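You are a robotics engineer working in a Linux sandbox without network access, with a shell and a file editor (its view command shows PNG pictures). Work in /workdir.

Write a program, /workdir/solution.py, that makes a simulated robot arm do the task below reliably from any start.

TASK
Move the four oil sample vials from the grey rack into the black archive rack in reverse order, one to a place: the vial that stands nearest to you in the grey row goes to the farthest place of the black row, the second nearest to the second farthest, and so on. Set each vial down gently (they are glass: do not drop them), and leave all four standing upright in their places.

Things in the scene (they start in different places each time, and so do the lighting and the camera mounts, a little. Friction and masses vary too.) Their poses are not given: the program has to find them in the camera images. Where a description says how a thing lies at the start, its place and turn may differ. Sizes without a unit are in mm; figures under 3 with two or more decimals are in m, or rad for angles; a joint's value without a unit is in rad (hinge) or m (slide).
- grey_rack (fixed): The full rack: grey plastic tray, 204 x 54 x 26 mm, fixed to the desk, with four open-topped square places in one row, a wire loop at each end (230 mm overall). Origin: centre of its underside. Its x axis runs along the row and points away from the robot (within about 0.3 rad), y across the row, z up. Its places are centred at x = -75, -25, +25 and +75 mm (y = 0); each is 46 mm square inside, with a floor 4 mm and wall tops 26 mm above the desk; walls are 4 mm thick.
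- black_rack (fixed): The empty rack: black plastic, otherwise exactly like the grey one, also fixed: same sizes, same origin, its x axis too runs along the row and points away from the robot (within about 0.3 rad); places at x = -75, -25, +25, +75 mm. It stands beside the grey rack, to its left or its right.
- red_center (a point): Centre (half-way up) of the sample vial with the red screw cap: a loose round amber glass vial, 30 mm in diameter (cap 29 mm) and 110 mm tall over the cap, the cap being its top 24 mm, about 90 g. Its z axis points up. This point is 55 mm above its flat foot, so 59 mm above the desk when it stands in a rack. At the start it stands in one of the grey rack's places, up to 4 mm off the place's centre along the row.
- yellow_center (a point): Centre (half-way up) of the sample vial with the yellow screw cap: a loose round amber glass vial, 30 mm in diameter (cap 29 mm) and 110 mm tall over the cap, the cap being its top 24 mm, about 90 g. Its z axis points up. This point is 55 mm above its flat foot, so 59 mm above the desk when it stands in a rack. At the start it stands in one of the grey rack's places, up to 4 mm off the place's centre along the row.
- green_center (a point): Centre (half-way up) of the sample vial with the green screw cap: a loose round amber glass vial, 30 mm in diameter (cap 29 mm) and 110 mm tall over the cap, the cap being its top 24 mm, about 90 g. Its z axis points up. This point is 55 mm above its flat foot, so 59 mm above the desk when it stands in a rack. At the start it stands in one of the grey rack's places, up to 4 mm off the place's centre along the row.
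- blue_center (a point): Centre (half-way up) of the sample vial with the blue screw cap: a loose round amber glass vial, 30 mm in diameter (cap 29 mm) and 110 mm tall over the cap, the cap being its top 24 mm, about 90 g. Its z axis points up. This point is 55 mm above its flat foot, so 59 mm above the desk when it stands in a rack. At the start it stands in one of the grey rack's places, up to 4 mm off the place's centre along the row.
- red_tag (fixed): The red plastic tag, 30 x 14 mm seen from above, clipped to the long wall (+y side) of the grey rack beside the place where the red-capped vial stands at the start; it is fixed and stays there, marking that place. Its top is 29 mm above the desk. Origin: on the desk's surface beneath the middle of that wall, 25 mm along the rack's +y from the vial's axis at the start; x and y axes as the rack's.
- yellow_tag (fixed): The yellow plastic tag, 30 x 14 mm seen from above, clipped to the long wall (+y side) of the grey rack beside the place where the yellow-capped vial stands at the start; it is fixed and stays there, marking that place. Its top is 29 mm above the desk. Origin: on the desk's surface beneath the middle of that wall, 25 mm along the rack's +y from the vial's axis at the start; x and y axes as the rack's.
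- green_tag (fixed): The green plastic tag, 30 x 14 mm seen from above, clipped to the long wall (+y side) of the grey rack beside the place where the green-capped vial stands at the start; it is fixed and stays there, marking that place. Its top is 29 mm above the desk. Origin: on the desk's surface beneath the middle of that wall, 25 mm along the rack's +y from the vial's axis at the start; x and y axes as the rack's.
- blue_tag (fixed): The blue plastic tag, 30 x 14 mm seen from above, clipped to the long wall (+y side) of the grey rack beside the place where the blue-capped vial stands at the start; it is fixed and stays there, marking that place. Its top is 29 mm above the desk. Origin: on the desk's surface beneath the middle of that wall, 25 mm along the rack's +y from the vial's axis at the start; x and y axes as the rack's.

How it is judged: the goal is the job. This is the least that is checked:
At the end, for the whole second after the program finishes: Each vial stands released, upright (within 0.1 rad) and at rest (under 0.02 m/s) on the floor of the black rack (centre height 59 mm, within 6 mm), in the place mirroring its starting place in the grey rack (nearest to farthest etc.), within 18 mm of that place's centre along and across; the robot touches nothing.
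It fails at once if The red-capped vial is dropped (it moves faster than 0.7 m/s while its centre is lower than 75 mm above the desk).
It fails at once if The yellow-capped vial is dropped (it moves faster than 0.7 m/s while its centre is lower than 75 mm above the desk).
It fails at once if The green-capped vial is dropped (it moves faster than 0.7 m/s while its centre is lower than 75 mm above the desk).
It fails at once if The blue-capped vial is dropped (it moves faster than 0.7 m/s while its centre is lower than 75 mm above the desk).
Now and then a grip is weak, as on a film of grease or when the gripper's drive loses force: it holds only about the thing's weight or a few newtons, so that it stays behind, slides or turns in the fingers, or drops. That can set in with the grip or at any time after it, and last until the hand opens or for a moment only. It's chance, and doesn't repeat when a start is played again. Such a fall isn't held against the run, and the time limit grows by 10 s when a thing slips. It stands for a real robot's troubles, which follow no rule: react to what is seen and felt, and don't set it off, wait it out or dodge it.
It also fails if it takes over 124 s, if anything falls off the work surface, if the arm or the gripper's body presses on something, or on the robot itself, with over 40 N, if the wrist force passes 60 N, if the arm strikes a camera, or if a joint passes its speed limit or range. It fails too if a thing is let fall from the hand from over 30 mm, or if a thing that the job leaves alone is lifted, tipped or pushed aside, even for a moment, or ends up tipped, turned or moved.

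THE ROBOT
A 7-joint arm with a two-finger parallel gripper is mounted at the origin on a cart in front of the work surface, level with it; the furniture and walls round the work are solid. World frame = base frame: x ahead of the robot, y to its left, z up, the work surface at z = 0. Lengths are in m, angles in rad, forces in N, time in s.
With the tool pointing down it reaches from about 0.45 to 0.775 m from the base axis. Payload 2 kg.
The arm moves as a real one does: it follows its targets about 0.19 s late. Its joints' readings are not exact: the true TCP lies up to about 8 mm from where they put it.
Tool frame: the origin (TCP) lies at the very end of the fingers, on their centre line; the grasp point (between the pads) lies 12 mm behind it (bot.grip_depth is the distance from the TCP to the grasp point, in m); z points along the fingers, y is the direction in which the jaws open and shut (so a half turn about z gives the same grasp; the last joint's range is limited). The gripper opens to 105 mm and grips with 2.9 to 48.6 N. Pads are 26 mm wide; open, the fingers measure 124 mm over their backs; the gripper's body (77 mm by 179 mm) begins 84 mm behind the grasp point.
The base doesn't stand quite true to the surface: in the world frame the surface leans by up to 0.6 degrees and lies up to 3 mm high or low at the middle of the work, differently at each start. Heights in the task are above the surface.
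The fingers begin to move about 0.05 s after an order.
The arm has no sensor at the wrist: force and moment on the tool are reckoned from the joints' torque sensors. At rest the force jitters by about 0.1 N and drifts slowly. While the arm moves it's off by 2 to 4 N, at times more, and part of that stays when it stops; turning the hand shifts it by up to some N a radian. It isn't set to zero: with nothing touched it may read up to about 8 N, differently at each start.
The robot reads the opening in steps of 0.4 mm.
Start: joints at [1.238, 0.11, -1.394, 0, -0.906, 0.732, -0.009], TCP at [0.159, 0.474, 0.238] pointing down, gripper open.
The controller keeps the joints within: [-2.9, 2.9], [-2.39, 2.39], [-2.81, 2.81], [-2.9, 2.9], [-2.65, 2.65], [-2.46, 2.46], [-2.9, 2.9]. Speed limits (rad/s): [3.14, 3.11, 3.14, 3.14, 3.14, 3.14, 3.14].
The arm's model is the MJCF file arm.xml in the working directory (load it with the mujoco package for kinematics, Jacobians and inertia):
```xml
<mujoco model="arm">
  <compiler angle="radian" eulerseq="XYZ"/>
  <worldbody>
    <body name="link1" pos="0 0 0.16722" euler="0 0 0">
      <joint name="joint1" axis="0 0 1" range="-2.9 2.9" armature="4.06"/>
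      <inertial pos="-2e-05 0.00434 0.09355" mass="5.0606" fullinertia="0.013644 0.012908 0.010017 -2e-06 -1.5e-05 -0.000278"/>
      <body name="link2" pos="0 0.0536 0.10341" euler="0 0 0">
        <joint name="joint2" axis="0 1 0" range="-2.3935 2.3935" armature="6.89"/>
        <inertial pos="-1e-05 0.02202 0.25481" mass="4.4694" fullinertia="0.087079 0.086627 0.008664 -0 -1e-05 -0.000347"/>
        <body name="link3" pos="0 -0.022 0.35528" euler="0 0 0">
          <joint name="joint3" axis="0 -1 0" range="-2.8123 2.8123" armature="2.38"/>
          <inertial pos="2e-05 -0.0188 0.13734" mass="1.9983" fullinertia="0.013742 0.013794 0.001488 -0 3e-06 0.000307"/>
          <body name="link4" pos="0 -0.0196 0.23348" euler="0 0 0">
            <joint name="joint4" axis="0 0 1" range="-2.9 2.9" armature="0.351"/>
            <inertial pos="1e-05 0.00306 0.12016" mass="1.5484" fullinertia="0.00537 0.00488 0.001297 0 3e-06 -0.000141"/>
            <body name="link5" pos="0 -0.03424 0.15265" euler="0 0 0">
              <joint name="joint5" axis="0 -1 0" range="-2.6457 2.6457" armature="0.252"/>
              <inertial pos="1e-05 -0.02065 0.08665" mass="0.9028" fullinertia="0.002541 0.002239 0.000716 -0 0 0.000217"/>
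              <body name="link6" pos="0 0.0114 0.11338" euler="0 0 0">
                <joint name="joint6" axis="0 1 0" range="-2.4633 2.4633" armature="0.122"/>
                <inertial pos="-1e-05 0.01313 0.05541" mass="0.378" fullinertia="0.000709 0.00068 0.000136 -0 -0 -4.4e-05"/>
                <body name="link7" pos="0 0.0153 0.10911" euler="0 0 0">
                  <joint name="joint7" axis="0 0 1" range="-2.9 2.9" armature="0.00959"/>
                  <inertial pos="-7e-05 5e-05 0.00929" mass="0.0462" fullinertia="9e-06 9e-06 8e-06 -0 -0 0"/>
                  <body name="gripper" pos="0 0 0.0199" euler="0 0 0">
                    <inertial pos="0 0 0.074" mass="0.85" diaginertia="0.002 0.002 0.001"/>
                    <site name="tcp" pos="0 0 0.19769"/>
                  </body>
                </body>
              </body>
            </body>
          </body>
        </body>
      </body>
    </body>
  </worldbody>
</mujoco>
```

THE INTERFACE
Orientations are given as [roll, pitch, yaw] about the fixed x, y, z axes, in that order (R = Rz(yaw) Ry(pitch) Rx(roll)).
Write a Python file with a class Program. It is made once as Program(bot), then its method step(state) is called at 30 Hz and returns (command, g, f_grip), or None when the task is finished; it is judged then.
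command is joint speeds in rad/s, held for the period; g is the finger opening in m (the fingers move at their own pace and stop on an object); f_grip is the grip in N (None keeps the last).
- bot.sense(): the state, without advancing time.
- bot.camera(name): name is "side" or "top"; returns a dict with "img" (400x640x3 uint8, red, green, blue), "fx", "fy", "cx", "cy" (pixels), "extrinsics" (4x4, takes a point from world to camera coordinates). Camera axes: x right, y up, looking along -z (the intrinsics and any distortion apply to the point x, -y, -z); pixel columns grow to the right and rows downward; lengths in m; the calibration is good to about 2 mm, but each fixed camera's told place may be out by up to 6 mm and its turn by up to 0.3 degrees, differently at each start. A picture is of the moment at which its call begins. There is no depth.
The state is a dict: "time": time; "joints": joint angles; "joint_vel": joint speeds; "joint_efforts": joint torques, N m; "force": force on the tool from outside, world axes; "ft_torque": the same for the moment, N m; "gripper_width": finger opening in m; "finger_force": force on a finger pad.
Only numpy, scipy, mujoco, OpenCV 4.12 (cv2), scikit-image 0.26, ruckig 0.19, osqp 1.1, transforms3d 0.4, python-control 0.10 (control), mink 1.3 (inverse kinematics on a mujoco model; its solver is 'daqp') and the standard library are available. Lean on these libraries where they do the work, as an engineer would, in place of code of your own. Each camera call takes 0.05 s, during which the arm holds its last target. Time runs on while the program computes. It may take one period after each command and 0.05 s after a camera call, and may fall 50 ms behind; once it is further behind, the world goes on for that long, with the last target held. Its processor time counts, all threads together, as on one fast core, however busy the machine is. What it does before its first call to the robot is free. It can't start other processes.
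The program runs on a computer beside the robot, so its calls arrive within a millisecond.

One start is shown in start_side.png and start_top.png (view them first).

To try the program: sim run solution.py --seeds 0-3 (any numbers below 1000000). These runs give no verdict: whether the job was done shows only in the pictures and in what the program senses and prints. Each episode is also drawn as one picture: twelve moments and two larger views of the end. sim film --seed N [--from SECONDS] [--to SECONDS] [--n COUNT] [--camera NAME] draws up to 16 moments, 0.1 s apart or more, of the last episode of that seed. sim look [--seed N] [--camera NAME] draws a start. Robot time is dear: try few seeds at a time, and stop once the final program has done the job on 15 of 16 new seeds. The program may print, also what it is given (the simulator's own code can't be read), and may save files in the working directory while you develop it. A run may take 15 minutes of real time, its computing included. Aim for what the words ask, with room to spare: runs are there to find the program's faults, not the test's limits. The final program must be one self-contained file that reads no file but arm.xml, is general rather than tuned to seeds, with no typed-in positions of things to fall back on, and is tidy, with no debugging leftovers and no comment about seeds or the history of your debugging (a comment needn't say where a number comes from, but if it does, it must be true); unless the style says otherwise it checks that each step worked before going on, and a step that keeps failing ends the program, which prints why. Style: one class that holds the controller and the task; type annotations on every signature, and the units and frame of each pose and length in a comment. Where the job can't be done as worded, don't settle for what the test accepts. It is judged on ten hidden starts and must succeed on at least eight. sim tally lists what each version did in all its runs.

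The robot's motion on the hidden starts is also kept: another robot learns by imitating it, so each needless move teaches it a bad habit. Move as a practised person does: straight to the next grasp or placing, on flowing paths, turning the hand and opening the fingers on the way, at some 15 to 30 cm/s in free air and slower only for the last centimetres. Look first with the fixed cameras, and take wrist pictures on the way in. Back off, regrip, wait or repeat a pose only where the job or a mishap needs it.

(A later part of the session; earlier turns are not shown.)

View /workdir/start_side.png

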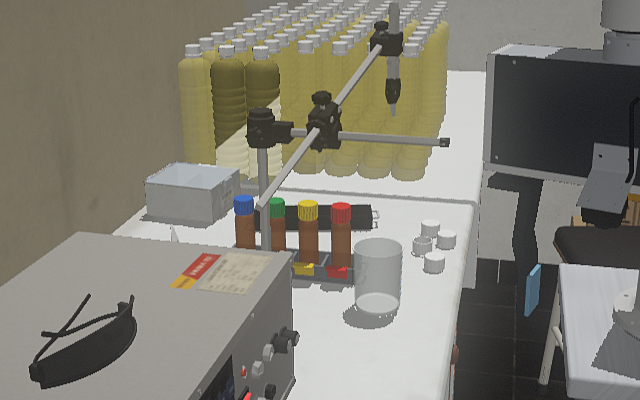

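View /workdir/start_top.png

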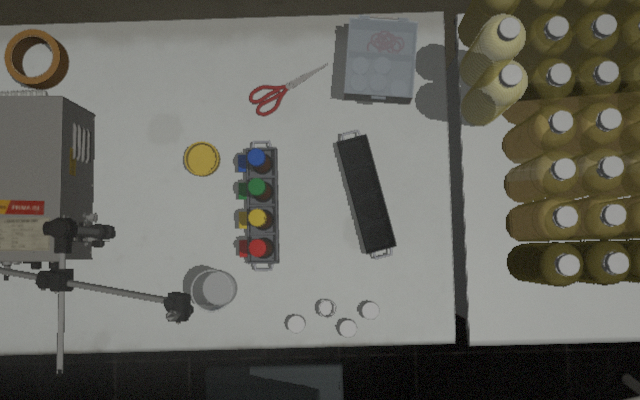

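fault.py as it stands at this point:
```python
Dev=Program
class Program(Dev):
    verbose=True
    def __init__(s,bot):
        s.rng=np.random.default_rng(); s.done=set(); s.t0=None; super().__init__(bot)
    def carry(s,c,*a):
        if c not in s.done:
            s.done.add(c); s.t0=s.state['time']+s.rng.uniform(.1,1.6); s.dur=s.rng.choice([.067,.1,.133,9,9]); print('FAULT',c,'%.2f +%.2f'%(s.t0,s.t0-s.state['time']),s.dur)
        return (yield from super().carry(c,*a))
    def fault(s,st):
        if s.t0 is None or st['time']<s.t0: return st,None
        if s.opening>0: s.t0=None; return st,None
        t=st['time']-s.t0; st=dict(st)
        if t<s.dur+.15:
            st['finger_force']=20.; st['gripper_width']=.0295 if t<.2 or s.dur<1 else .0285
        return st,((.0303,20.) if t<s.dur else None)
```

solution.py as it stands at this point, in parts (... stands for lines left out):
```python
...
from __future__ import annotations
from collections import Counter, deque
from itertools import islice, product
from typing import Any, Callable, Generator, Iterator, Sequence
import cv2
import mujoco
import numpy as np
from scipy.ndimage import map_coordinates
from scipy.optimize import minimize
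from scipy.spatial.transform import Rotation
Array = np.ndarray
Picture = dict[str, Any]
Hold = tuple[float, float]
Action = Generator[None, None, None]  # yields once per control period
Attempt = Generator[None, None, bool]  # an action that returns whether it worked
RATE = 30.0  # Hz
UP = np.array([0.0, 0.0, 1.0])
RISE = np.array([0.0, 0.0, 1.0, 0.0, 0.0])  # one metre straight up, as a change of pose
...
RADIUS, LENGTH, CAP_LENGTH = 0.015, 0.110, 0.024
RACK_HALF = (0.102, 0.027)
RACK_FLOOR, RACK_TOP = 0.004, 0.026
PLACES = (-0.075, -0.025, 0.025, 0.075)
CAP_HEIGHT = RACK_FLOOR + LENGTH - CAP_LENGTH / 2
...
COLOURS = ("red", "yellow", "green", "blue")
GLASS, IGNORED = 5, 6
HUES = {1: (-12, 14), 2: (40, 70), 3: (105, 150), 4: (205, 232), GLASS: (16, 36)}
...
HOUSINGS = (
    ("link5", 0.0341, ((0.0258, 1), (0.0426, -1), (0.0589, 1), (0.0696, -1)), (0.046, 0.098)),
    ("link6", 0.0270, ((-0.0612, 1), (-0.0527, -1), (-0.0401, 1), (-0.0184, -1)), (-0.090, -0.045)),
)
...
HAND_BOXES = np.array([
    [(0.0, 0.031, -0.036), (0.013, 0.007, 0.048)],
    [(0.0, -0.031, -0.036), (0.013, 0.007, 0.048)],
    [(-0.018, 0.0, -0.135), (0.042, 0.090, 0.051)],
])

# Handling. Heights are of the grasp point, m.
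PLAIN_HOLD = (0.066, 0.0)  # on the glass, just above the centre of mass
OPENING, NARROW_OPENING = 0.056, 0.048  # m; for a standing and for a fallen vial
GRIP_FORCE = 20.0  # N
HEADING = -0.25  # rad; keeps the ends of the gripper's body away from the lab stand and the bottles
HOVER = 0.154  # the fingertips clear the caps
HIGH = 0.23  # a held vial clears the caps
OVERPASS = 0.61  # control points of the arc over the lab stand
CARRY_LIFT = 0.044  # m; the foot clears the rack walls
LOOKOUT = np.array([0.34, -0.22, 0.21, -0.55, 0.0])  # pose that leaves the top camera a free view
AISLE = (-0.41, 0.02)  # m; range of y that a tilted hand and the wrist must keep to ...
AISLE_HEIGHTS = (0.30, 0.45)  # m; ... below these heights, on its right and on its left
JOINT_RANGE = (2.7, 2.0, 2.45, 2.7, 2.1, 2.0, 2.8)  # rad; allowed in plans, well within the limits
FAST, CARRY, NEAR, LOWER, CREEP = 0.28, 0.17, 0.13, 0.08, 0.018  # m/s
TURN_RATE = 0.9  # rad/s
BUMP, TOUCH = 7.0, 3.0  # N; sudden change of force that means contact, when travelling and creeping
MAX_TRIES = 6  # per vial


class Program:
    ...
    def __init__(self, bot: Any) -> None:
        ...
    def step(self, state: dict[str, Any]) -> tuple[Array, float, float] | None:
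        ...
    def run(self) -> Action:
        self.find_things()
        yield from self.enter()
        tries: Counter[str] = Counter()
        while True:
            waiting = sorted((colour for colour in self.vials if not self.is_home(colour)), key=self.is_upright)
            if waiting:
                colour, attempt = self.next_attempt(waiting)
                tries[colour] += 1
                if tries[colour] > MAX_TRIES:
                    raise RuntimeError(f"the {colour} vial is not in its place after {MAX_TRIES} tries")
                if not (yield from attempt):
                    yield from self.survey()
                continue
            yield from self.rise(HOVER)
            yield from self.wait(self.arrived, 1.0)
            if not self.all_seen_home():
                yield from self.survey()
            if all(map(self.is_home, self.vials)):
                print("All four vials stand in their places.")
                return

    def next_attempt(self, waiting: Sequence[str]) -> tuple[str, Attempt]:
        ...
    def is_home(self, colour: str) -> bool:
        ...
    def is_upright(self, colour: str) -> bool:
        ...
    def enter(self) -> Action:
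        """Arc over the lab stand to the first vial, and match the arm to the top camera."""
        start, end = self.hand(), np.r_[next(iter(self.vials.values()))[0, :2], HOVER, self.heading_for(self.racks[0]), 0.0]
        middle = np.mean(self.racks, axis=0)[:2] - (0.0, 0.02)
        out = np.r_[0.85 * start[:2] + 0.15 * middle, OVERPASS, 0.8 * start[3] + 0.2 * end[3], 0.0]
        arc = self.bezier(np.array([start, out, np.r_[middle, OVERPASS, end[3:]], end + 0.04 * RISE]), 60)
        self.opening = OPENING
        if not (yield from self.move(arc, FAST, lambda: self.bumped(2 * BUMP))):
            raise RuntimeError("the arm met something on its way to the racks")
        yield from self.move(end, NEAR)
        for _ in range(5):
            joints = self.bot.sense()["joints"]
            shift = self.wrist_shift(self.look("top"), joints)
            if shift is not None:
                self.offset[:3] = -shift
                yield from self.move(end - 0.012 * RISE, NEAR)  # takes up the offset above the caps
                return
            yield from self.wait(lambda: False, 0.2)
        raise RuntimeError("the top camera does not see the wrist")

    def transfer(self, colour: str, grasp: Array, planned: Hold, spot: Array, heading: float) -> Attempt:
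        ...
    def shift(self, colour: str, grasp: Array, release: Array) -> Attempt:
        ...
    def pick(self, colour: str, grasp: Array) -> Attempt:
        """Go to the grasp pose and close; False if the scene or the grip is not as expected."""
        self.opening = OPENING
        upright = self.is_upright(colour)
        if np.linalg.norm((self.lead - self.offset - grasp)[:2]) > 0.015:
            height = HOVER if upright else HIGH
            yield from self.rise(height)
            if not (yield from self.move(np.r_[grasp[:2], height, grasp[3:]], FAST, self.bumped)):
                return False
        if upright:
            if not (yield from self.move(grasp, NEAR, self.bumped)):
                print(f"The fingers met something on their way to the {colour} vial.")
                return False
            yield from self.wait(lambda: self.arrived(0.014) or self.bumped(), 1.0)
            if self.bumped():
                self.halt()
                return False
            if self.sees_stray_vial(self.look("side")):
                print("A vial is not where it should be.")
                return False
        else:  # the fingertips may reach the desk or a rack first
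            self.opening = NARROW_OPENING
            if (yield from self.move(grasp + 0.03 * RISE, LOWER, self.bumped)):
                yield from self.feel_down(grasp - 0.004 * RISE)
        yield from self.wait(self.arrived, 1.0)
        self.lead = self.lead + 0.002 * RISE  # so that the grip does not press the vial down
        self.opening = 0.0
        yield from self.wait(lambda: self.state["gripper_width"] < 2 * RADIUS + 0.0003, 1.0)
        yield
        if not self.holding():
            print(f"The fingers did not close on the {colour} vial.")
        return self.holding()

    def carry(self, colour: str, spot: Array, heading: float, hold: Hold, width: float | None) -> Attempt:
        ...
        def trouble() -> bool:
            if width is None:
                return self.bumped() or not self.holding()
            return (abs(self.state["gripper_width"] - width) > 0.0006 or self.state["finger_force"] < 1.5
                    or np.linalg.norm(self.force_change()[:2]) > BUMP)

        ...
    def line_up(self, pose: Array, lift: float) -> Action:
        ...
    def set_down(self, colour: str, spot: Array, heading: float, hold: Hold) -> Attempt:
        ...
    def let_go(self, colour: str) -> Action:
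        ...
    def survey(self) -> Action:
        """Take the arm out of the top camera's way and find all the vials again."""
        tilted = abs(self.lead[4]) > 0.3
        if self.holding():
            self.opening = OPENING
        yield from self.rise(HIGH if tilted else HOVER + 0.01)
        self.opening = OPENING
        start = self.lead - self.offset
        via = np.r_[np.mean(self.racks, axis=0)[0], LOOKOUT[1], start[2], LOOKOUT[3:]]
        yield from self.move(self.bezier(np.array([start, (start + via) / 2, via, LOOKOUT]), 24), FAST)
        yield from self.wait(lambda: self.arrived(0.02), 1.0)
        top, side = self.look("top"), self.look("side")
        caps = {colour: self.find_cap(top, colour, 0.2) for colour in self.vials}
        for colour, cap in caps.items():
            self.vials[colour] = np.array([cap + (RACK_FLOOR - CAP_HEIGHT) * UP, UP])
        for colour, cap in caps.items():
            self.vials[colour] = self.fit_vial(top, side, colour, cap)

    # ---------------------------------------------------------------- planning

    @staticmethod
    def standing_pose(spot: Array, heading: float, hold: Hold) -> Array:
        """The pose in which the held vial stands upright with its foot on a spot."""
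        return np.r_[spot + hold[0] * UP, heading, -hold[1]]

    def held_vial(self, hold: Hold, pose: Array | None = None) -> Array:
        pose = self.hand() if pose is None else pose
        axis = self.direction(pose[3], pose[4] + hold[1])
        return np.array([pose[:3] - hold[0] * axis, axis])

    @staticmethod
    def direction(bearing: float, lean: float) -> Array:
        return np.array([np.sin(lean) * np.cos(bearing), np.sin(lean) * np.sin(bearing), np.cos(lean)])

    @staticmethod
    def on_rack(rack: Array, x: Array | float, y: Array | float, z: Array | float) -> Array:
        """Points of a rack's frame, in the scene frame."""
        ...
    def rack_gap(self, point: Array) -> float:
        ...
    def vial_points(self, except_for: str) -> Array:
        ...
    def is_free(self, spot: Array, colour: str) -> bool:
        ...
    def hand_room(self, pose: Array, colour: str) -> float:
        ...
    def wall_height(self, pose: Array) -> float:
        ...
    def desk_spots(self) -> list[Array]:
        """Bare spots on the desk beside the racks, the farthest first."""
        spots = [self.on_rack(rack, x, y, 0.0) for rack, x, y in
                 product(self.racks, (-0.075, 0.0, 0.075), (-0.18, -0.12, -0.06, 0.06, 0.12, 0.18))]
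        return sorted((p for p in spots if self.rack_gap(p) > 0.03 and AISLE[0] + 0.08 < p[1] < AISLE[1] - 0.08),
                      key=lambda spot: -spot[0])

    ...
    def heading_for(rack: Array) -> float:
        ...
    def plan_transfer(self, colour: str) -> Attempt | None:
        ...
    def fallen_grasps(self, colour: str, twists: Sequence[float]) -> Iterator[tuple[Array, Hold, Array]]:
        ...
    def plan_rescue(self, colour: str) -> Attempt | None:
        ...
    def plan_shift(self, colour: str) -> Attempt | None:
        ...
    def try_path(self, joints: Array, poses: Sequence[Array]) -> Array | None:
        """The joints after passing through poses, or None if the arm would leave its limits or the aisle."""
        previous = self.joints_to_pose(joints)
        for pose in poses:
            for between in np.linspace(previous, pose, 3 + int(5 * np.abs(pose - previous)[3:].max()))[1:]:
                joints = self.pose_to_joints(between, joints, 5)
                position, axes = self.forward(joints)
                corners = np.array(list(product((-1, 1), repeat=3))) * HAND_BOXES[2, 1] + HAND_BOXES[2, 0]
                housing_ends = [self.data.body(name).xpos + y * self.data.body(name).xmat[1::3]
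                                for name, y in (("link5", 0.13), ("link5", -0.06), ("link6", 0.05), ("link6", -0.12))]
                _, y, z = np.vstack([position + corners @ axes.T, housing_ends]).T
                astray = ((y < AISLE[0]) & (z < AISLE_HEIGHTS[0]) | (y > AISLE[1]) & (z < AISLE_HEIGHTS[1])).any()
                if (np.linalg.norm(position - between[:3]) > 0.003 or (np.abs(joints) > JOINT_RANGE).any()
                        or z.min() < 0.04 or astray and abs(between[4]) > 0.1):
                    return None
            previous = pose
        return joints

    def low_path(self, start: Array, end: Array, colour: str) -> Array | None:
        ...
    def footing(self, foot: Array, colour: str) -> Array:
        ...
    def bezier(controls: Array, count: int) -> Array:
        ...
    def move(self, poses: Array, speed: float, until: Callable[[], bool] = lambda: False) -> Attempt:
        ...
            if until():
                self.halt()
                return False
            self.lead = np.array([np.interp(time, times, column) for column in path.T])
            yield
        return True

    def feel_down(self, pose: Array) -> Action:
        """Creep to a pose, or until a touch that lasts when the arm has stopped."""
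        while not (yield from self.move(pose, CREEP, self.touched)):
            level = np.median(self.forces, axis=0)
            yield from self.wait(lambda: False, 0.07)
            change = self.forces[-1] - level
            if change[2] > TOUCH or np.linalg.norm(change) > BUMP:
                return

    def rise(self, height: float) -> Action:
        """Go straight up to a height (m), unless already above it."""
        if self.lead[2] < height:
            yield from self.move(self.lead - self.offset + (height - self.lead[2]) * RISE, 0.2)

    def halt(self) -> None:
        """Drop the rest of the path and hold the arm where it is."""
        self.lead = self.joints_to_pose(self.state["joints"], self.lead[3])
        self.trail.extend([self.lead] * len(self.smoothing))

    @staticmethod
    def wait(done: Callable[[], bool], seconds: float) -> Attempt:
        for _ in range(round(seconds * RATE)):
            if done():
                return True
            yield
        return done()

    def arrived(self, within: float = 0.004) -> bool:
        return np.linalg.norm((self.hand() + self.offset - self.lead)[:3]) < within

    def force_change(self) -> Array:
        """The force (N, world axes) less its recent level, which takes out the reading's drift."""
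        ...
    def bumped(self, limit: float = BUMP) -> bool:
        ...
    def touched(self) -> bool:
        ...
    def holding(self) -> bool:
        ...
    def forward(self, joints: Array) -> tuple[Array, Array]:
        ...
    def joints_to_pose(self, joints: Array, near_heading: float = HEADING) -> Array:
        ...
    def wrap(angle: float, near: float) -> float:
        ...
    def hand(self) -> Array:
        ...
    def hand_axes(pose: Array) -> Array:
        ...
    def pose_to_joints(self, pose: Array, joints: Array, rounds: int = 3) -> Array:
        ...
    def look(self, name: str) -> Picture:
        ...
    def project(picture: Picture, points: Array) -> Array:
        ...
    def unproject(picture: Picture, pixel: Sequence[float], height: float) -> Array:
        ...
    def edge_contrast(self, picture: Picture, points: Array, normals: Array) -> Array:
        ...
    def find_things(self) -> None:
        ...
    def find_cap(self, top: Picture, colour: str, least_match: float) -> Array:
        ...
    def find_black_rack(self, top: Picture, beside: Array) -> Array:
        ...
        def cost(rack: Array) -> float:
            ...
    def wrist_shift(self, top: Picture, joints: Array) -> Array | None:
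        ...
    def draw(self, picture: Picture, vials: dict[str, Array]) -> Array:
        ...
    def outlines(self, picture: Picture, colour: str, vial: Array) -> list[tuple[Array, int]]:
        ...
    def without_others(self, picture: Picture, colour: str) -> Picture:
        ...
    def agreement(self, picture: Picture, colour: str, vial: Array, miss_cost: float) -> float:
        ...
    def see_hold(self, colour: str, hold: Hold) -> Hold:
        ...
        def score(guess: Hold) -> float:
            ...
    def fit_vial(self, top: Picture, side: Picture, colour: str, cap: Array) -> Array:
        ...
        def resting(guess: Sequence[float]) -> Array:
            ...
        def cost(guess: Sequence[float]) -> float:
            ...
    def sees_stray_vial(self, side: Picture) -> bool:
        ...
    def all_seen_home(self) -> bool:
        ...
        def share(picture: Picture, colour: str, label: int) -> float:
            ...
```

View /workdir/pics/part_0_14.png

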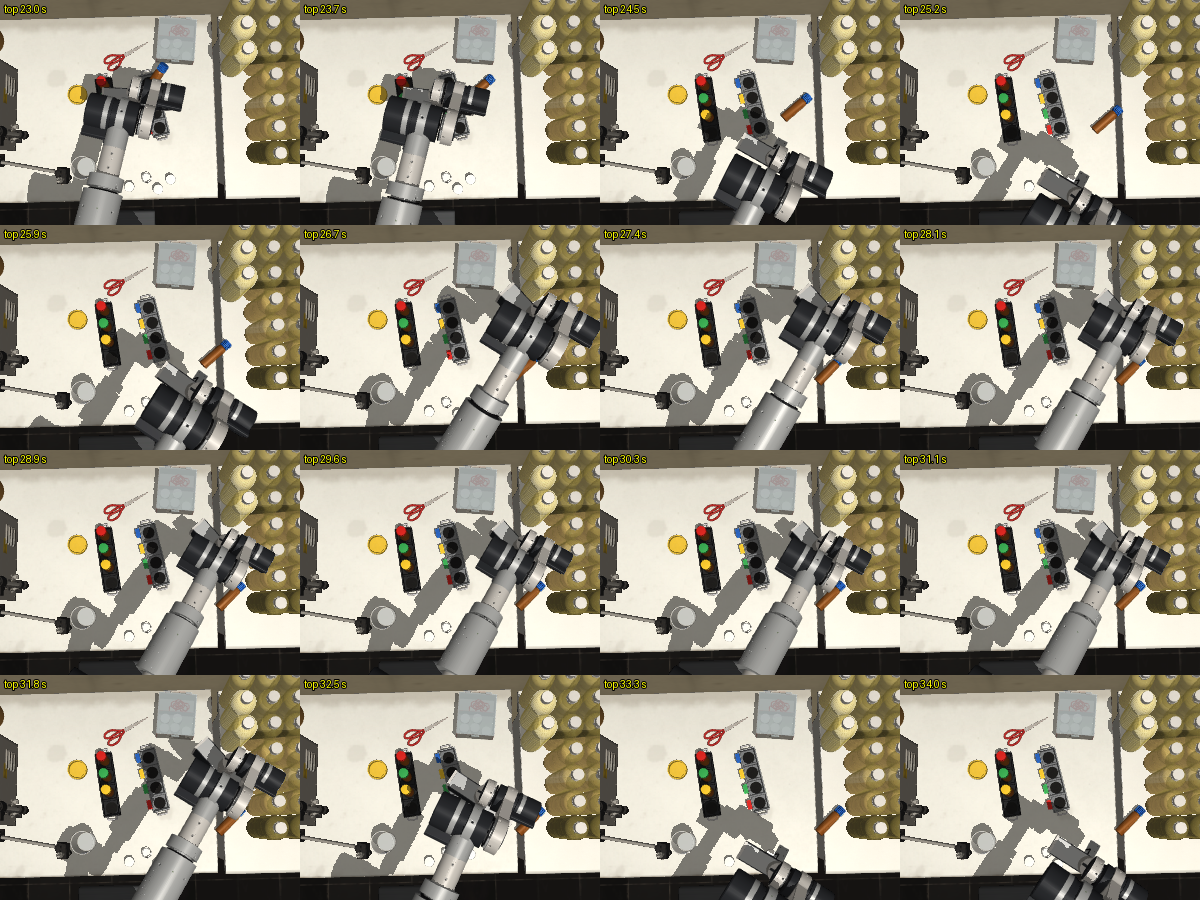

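```bash
cd /workdir; python - <<'E'
s=open('/workdir/solution.py').read()
def rep(a,b,new):
    global s
    i=s.index(a); j=s.index(b,i); s=s[:i]+new+s[j:]
def sub(a,b):
    global s
    assert a in s,a
    s=s.replace(a,b)
rep("        yield from self.wait(lambda: self.arrived(0.02), 1.0)","    # ---------------------------------------------------------------- planning",'''        caps = None
        for _ in range(25):  # a fallen vial may roll for a while
            yield from self.pause(0.4)
            top, before = self.look("top"), caps
            caps = np.array([self.find_cap(top, colour, 0.2) for colour in self.vials])
            if before is not None and np.abs(caps - before).max() < 0.0012:
                break
        moved = {}
        for colour, cap in zip(self.vials, caps):
            if not self.is_upright(colour) or np.linalg.norm((cap - self.vials[colour][0])[:2]) > 0.008:
                moved[colour] = cap
                self.vials[colour][0, 2] = RACK_FLOOR
            self.vials[colour] = np.array([np.r_[cap[:2], self.vials[colour][0, 2]], UP])
        side = self.look("side")
        for colour in list(moved) * min(len(moved), 2):  # a second round, as each fit helps the others
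            self.vials[colour] = self.fit_vial(top, side, colour, moved[colour])

''')
sub("yield from self.wait(lambda: False, 0.2)","yield from self.pause(0.2)")
rep("    def feel_down","    def rise",'''    def feel_down(self, pose: Array) -> Action:
        """Creep to a pose, or until a touch that lasts when the arm has stopped."""
        while not (yield from self.move(pose, CREEP, self.touched)) or (yield from self.wait(self.touched, 0.35)):
            self.halt()
            level = np.median(self.forces, axis=0)
            yield from self.pause(0.07)
            change = self.forces[-1] - level
            if change[2] > TOUCH or np.linalg.norm(change) > BUMP:
                return

''')
rep("    def halt","    @staticmethod\n    def wait",'''    def halt(self) -> None:
        """Drop the rest of the path and hold the arm where it is; a rising hand is let coast to a stop."""
        joints = np.array(self.state["joints"])
        self.lead = self.joints_to_pose(joints, self.lead[3])
        self.lead[2] = max(self.lead[2], self.forward(joints + 0.1 * np.array(self.state["joint_vel"]))[0][2])
        self.trail.extend([self.lead] * len(self.smoothing))

    @staticmethod
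    def pause(seconds: float) -> Action:
        for _ in range(round(seconds * RATE)):
            yield

''')
rep("            if (yield from self.move(grasp + 0.03 * RISE","        yield from self.wait(self.arrived, 1.0)",'''            if not (yield from self.move(grasp + 0.04 * RISE, NEAR, self.bumped)):
                return False
            yield from self.feel_down(grasp - 0.004 * RISE)
            self.lead = self.lead + 0.002 * RISE
            yield from self.pause(0.4)
''')
sub('self.state["finger_force"] < 1.5','self.state["finger_force"] < WEAK_GRIP')
sub("GRIP_FORCE = 20.0  # N","GRIP_FORCE, WEAK_GRIP = 20.0, 3.5  # N; ordered, and too little to hold a vial")
rep("                _, y, z = np.vstack","            previous = pose",'''                x, y, z = np.vstack([position + corners @ axes.T, housing_ends]).T
                left = np.where(x < AISLE_WIDENS[0], AISLE[1], AISLE_WIDENS[1])
                astray = (z < 0.04) | (y < AISLE[0]) & (z < AISLE_HEIGHTS[0]) | (y > left) & (z < AISLE_HEIGHTS[1])
                if astray.any() or np.linalg.norm(position - between[:3]) > 0.003 or (np.abs(joints) > JOINT_RANGE).any():
                    return None
''')
rep("AISLE = ","JOINT_RANGE",'''# The aisle between the bottles and the lab stand, which the hand keeps to when it goes for a fallen vial.
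AISLE = (-0.43, 0.0)  # m; least and greatest y
AISLE_WIDENS = (0.47, 0.12)  # m; beyond this x, the greatest y
AISLE_HEIGHTS = (0.30, 0.45)  # m; its right and its left side end at these heights
''')
sub("AISLE[0] + 0.08 < p[1] < AISLE[1] - 0.08","AISLE[0] + 0.1 < p[1] < AISLE[1] - 0.06")
open('/workdir/solution.py','w').write(s)
E
cat > fault3.py <<'E'
Dev=Program
class Program(Dev):
    verbose=True
    def __init__(s,bot):
        s.rng=np.random.default_rng(); s.done=set(); s.t0=None; super().__init__(bot)
    def carry(s,c,*a):
        if c not in s.done:
            s.done.add(c); s.t0=s.state['time']+s.rng.uniform(.3,1.6); s.hide=s.rng.random()<.6; print('FAULT',c,'%.2f +%.2f'%(s.t0,s.t0-s.state['time']),'hidden' if s.hide else 'felt')
        return (yield from super().carry(c,*a))
    def fault(s,st):
        if s.t0 is None or st['time']<s.t0: return st,None
        if s.opening>0: s.t0=None; return st,None
        st=dict(st)
        if s.hide: st['finger_force']=20.
        return st,(0.,2.9)
E
OMP_NUM_THREADS=1 python t2.py | tail -1; cat solution.py tail.py fault3.py > devf.py; sim run devf.py --seeds 16-17
```

```text
55 64
seed 16: ran (40.37 s)
  peaks (forces smoothed over 0.04 s; joint_speed as a share of its limit): {'wrist_N': 12.64, 'joint_speed': 0.25}
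  printed:
      t=5.9 pick ('green',) True [ 0.476 -0.254  0.071 -0.25   0.   ] w 29.5
    FAULT green 6.69 +0.82 felt
      t=6.7 carry ('green',) False [ 0.487 -0.221  0.117 -0.219 -0.008] w 29.8
    The green vial is slipping or has caught on something.
      hold green 10.8 [0.066 0.   ] [0.054 0.   ]
      t=11.0 set_down ('green',) True [ 0.487 -0.203  0.081 -0.219  0.003] w 43.0
      t=12.7 pick ('green',) True [ 0.487 -0.203  0.067 -0.25   0.002] w 30.2
      t=14.3 carry ('green',) True [ 0.589 -0.077  0.115 -0.079 -0.001] w 30.2
      t=16.3 set_down ('green',) True [ 0.614 -0.047  0.059 -0.038 -0.002] w 43.7
      t=19.0 pick ('blue',) True [ 0.526 -0.259  0.071 -0.25  -0.004] w 29.5
    FAULT blue 20.52 +1.53 hidden
      t=19.2 carry ('blue',) False [ 0.525 -0.258  0.071 -0.25   0.003] w 29.8
    The blue vial is slipping or has caught on something.
      t=20.2 set_down ('blue',) True [ 0.524 -0.259  0.072 -0.25  -0.003] w 43.0
      t=20.6 pick ('blue',) True [ 0.524 -0.259  0.073 -0.25  -0.003] w 29.8
      t=22.2 carry ('blue',) True [ 0.556 -0.096  0.114 -0.079 -0.   ] w 29.8
      t=23.6 set_down ('blue',) True [ 0.566 -0.057  0.07  -0.038 -0.006] w 43.0
      t=26.1 pick ('yellow',) True [ 0.572 -0.263  0.071 -0.25  -0.002] w 29.5
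    FAULT yellow 26.58 +0.43 felt
      t=26.6 carry ('yellow',) False [ 0.569 -0.262  0.087 -0.25   0.003] w 29.5
    The yellow vial is slipping or has caught on something.
      t=28.5 set_down ('yellow',) True [ 0.575 -0.265  0.07  -0.251 -0.006] w 43.0
      t=28.8 pick ('yellow',) True [ 0.573 -0.264  0.07  -0.251 -0.001] w 29.5
      t=30.5 carry ('yellow',) True [ 0.515 -0.106  0.115 -0.08  -0.002] w 29.5
      t=32.0 set_down ('yellow',) True [ 0.518 -0.068  0.067 -0.038 -0.006] w 43.0
      t=34.6 pick ('red',) True [ 0.623 -0.268  0.07  -0.25  -0.002] w 29.5
    FAULT red 36.20 +1.55 hidden
      t=36.6 carry ('red',) True [ 0.475 -0.119  0.117 -0.079 -0.005] w 29.8
      t=38.1 set_down ('red',) True [ 0.469 -0.078  0.067 -0.038 -0.006] w 43.0
    All four vials stand in their places.
    logs/222725627.pkl offset [0.004 0.005] weak [(6.7, 2.9)] [(37.9, 2.9)] 2.2 gaps [0.13]
seed 17: ran (37.65 s)
  peaks (forces smoothed over 0.04 s; joint_speed as a share of its limit): {'wrist_N': 9.66, 'joint_speed': 0.31}
  printed:
      t=5.7 pick ('red',) True [ 0.498 -0.113  0.071 -0.25   0.   ] w 29.5
    FAULT red 7.13 +1.47 felt
      t=7.2 carry ('red',) False [ 0.554 -0.243  0.115 -0.208  0.002] w 29.8
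    The red vial is slipping or has caught on something.
      t=8.8 set_down ('red',) True [ 0.555 -0.243  0.064 -0.208 -0.003] w 43.0
      t=9.2 pick ('red',) True [ 0.555 -0.243  0.065 -0.197  0.   ] w 29.5
      t=10.2 carry ('red',) True [ 0.584 -0.267  0.12  -0.177 -0.005] w 29.5
      t=11.7 set_down ('red',) True [ 0.61  -0.3    0.068 -0.184 -0.006] w 43.0
      t=14.2 pick ('yellow',) True [ 0.557 -0.118  0.071 -0.25  -0.005] w 29.5
    FAULT yellow 15.57 +1.40 felt
      t=15.6 carry ('yellow',) False [ 0.554 -0.251  0.118 -0.202 -0.001] w 29.8
    The yellow vial is slipping or has caught on something.
      t=17.3 set_down ('yellow',) True [ 0.556 -0.251  0.065 -0.202 -0.005] w 43.0
      t=17.7 pick ('yellow',) True [ 0.555 -0.251  0.065 -0.193  0.   ] w 29.5
      t=18.4 carry ('yellow',) True [ 0.559 -0.264  0.116 -0.178 -0.01 ] w 29.5
      t=19.9 set_down ('yellow',) True [ 0.561 -0.304  0.068 -0.184 -0.006] w 43.0
      t=22.4 pick ('green',) True [ 0.605 -0.122  0.071 -0.25  -0.004] w 29.5
    FAULT green 23.09 +0.69 hidden
      t=24.1 carry ('green',) True [ 0.513 -0.266  0.116 -0.198 -0.   ] w 29.8
      hold green 24.1 [0.066 0.   ] [0.07 0.08]
      t=26.3 set_down ('green',) True [ 0.509 -0.306  0.069 -0.184 -0.081] w 43.0
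      t=29.0 pick ('blue',) True [ 0.653 -0.125  0.071 -0.25  -0.003] w 29.5
    FAULT blue 29.43 +0.46 felt
      t=29.5 carry ('blue',) False [ 0.651 -0.125  0.091 -0.25   0.002] w 29.8
    The blue vial is slipping or has caught on something.
      t=30.9 set_down ('blue',) True [ 0.653 -0.125  0.081 -0.25  -0.001] w 42.6
      t=31.8 pick ('blue',) True [ 0.654 -0.125  0.072 -0.25  -0.005] w 29.5
      t=33.9 carry ('blue',) True [ 0.466 -0.271  0.115 -0.194 -0.   ] w 29.5
      t=35.4 set_down ('blue',) True [ 0.46  -0.311  0.068 -0.184 -0.005] w 43.0
    All four vials stand in their places.
    logs/222717606.pkl offset [ 0.004 -0.   ] weak [(7.2, 2.9)] [(30.6, 2.9)] 2.9 gaps [0.13]
seed 16 drawn, picture: /workdir/pics/film_37_16.png
seed 17 drawn, picture: /workdir/pics/film_37_17.png
2 run
```

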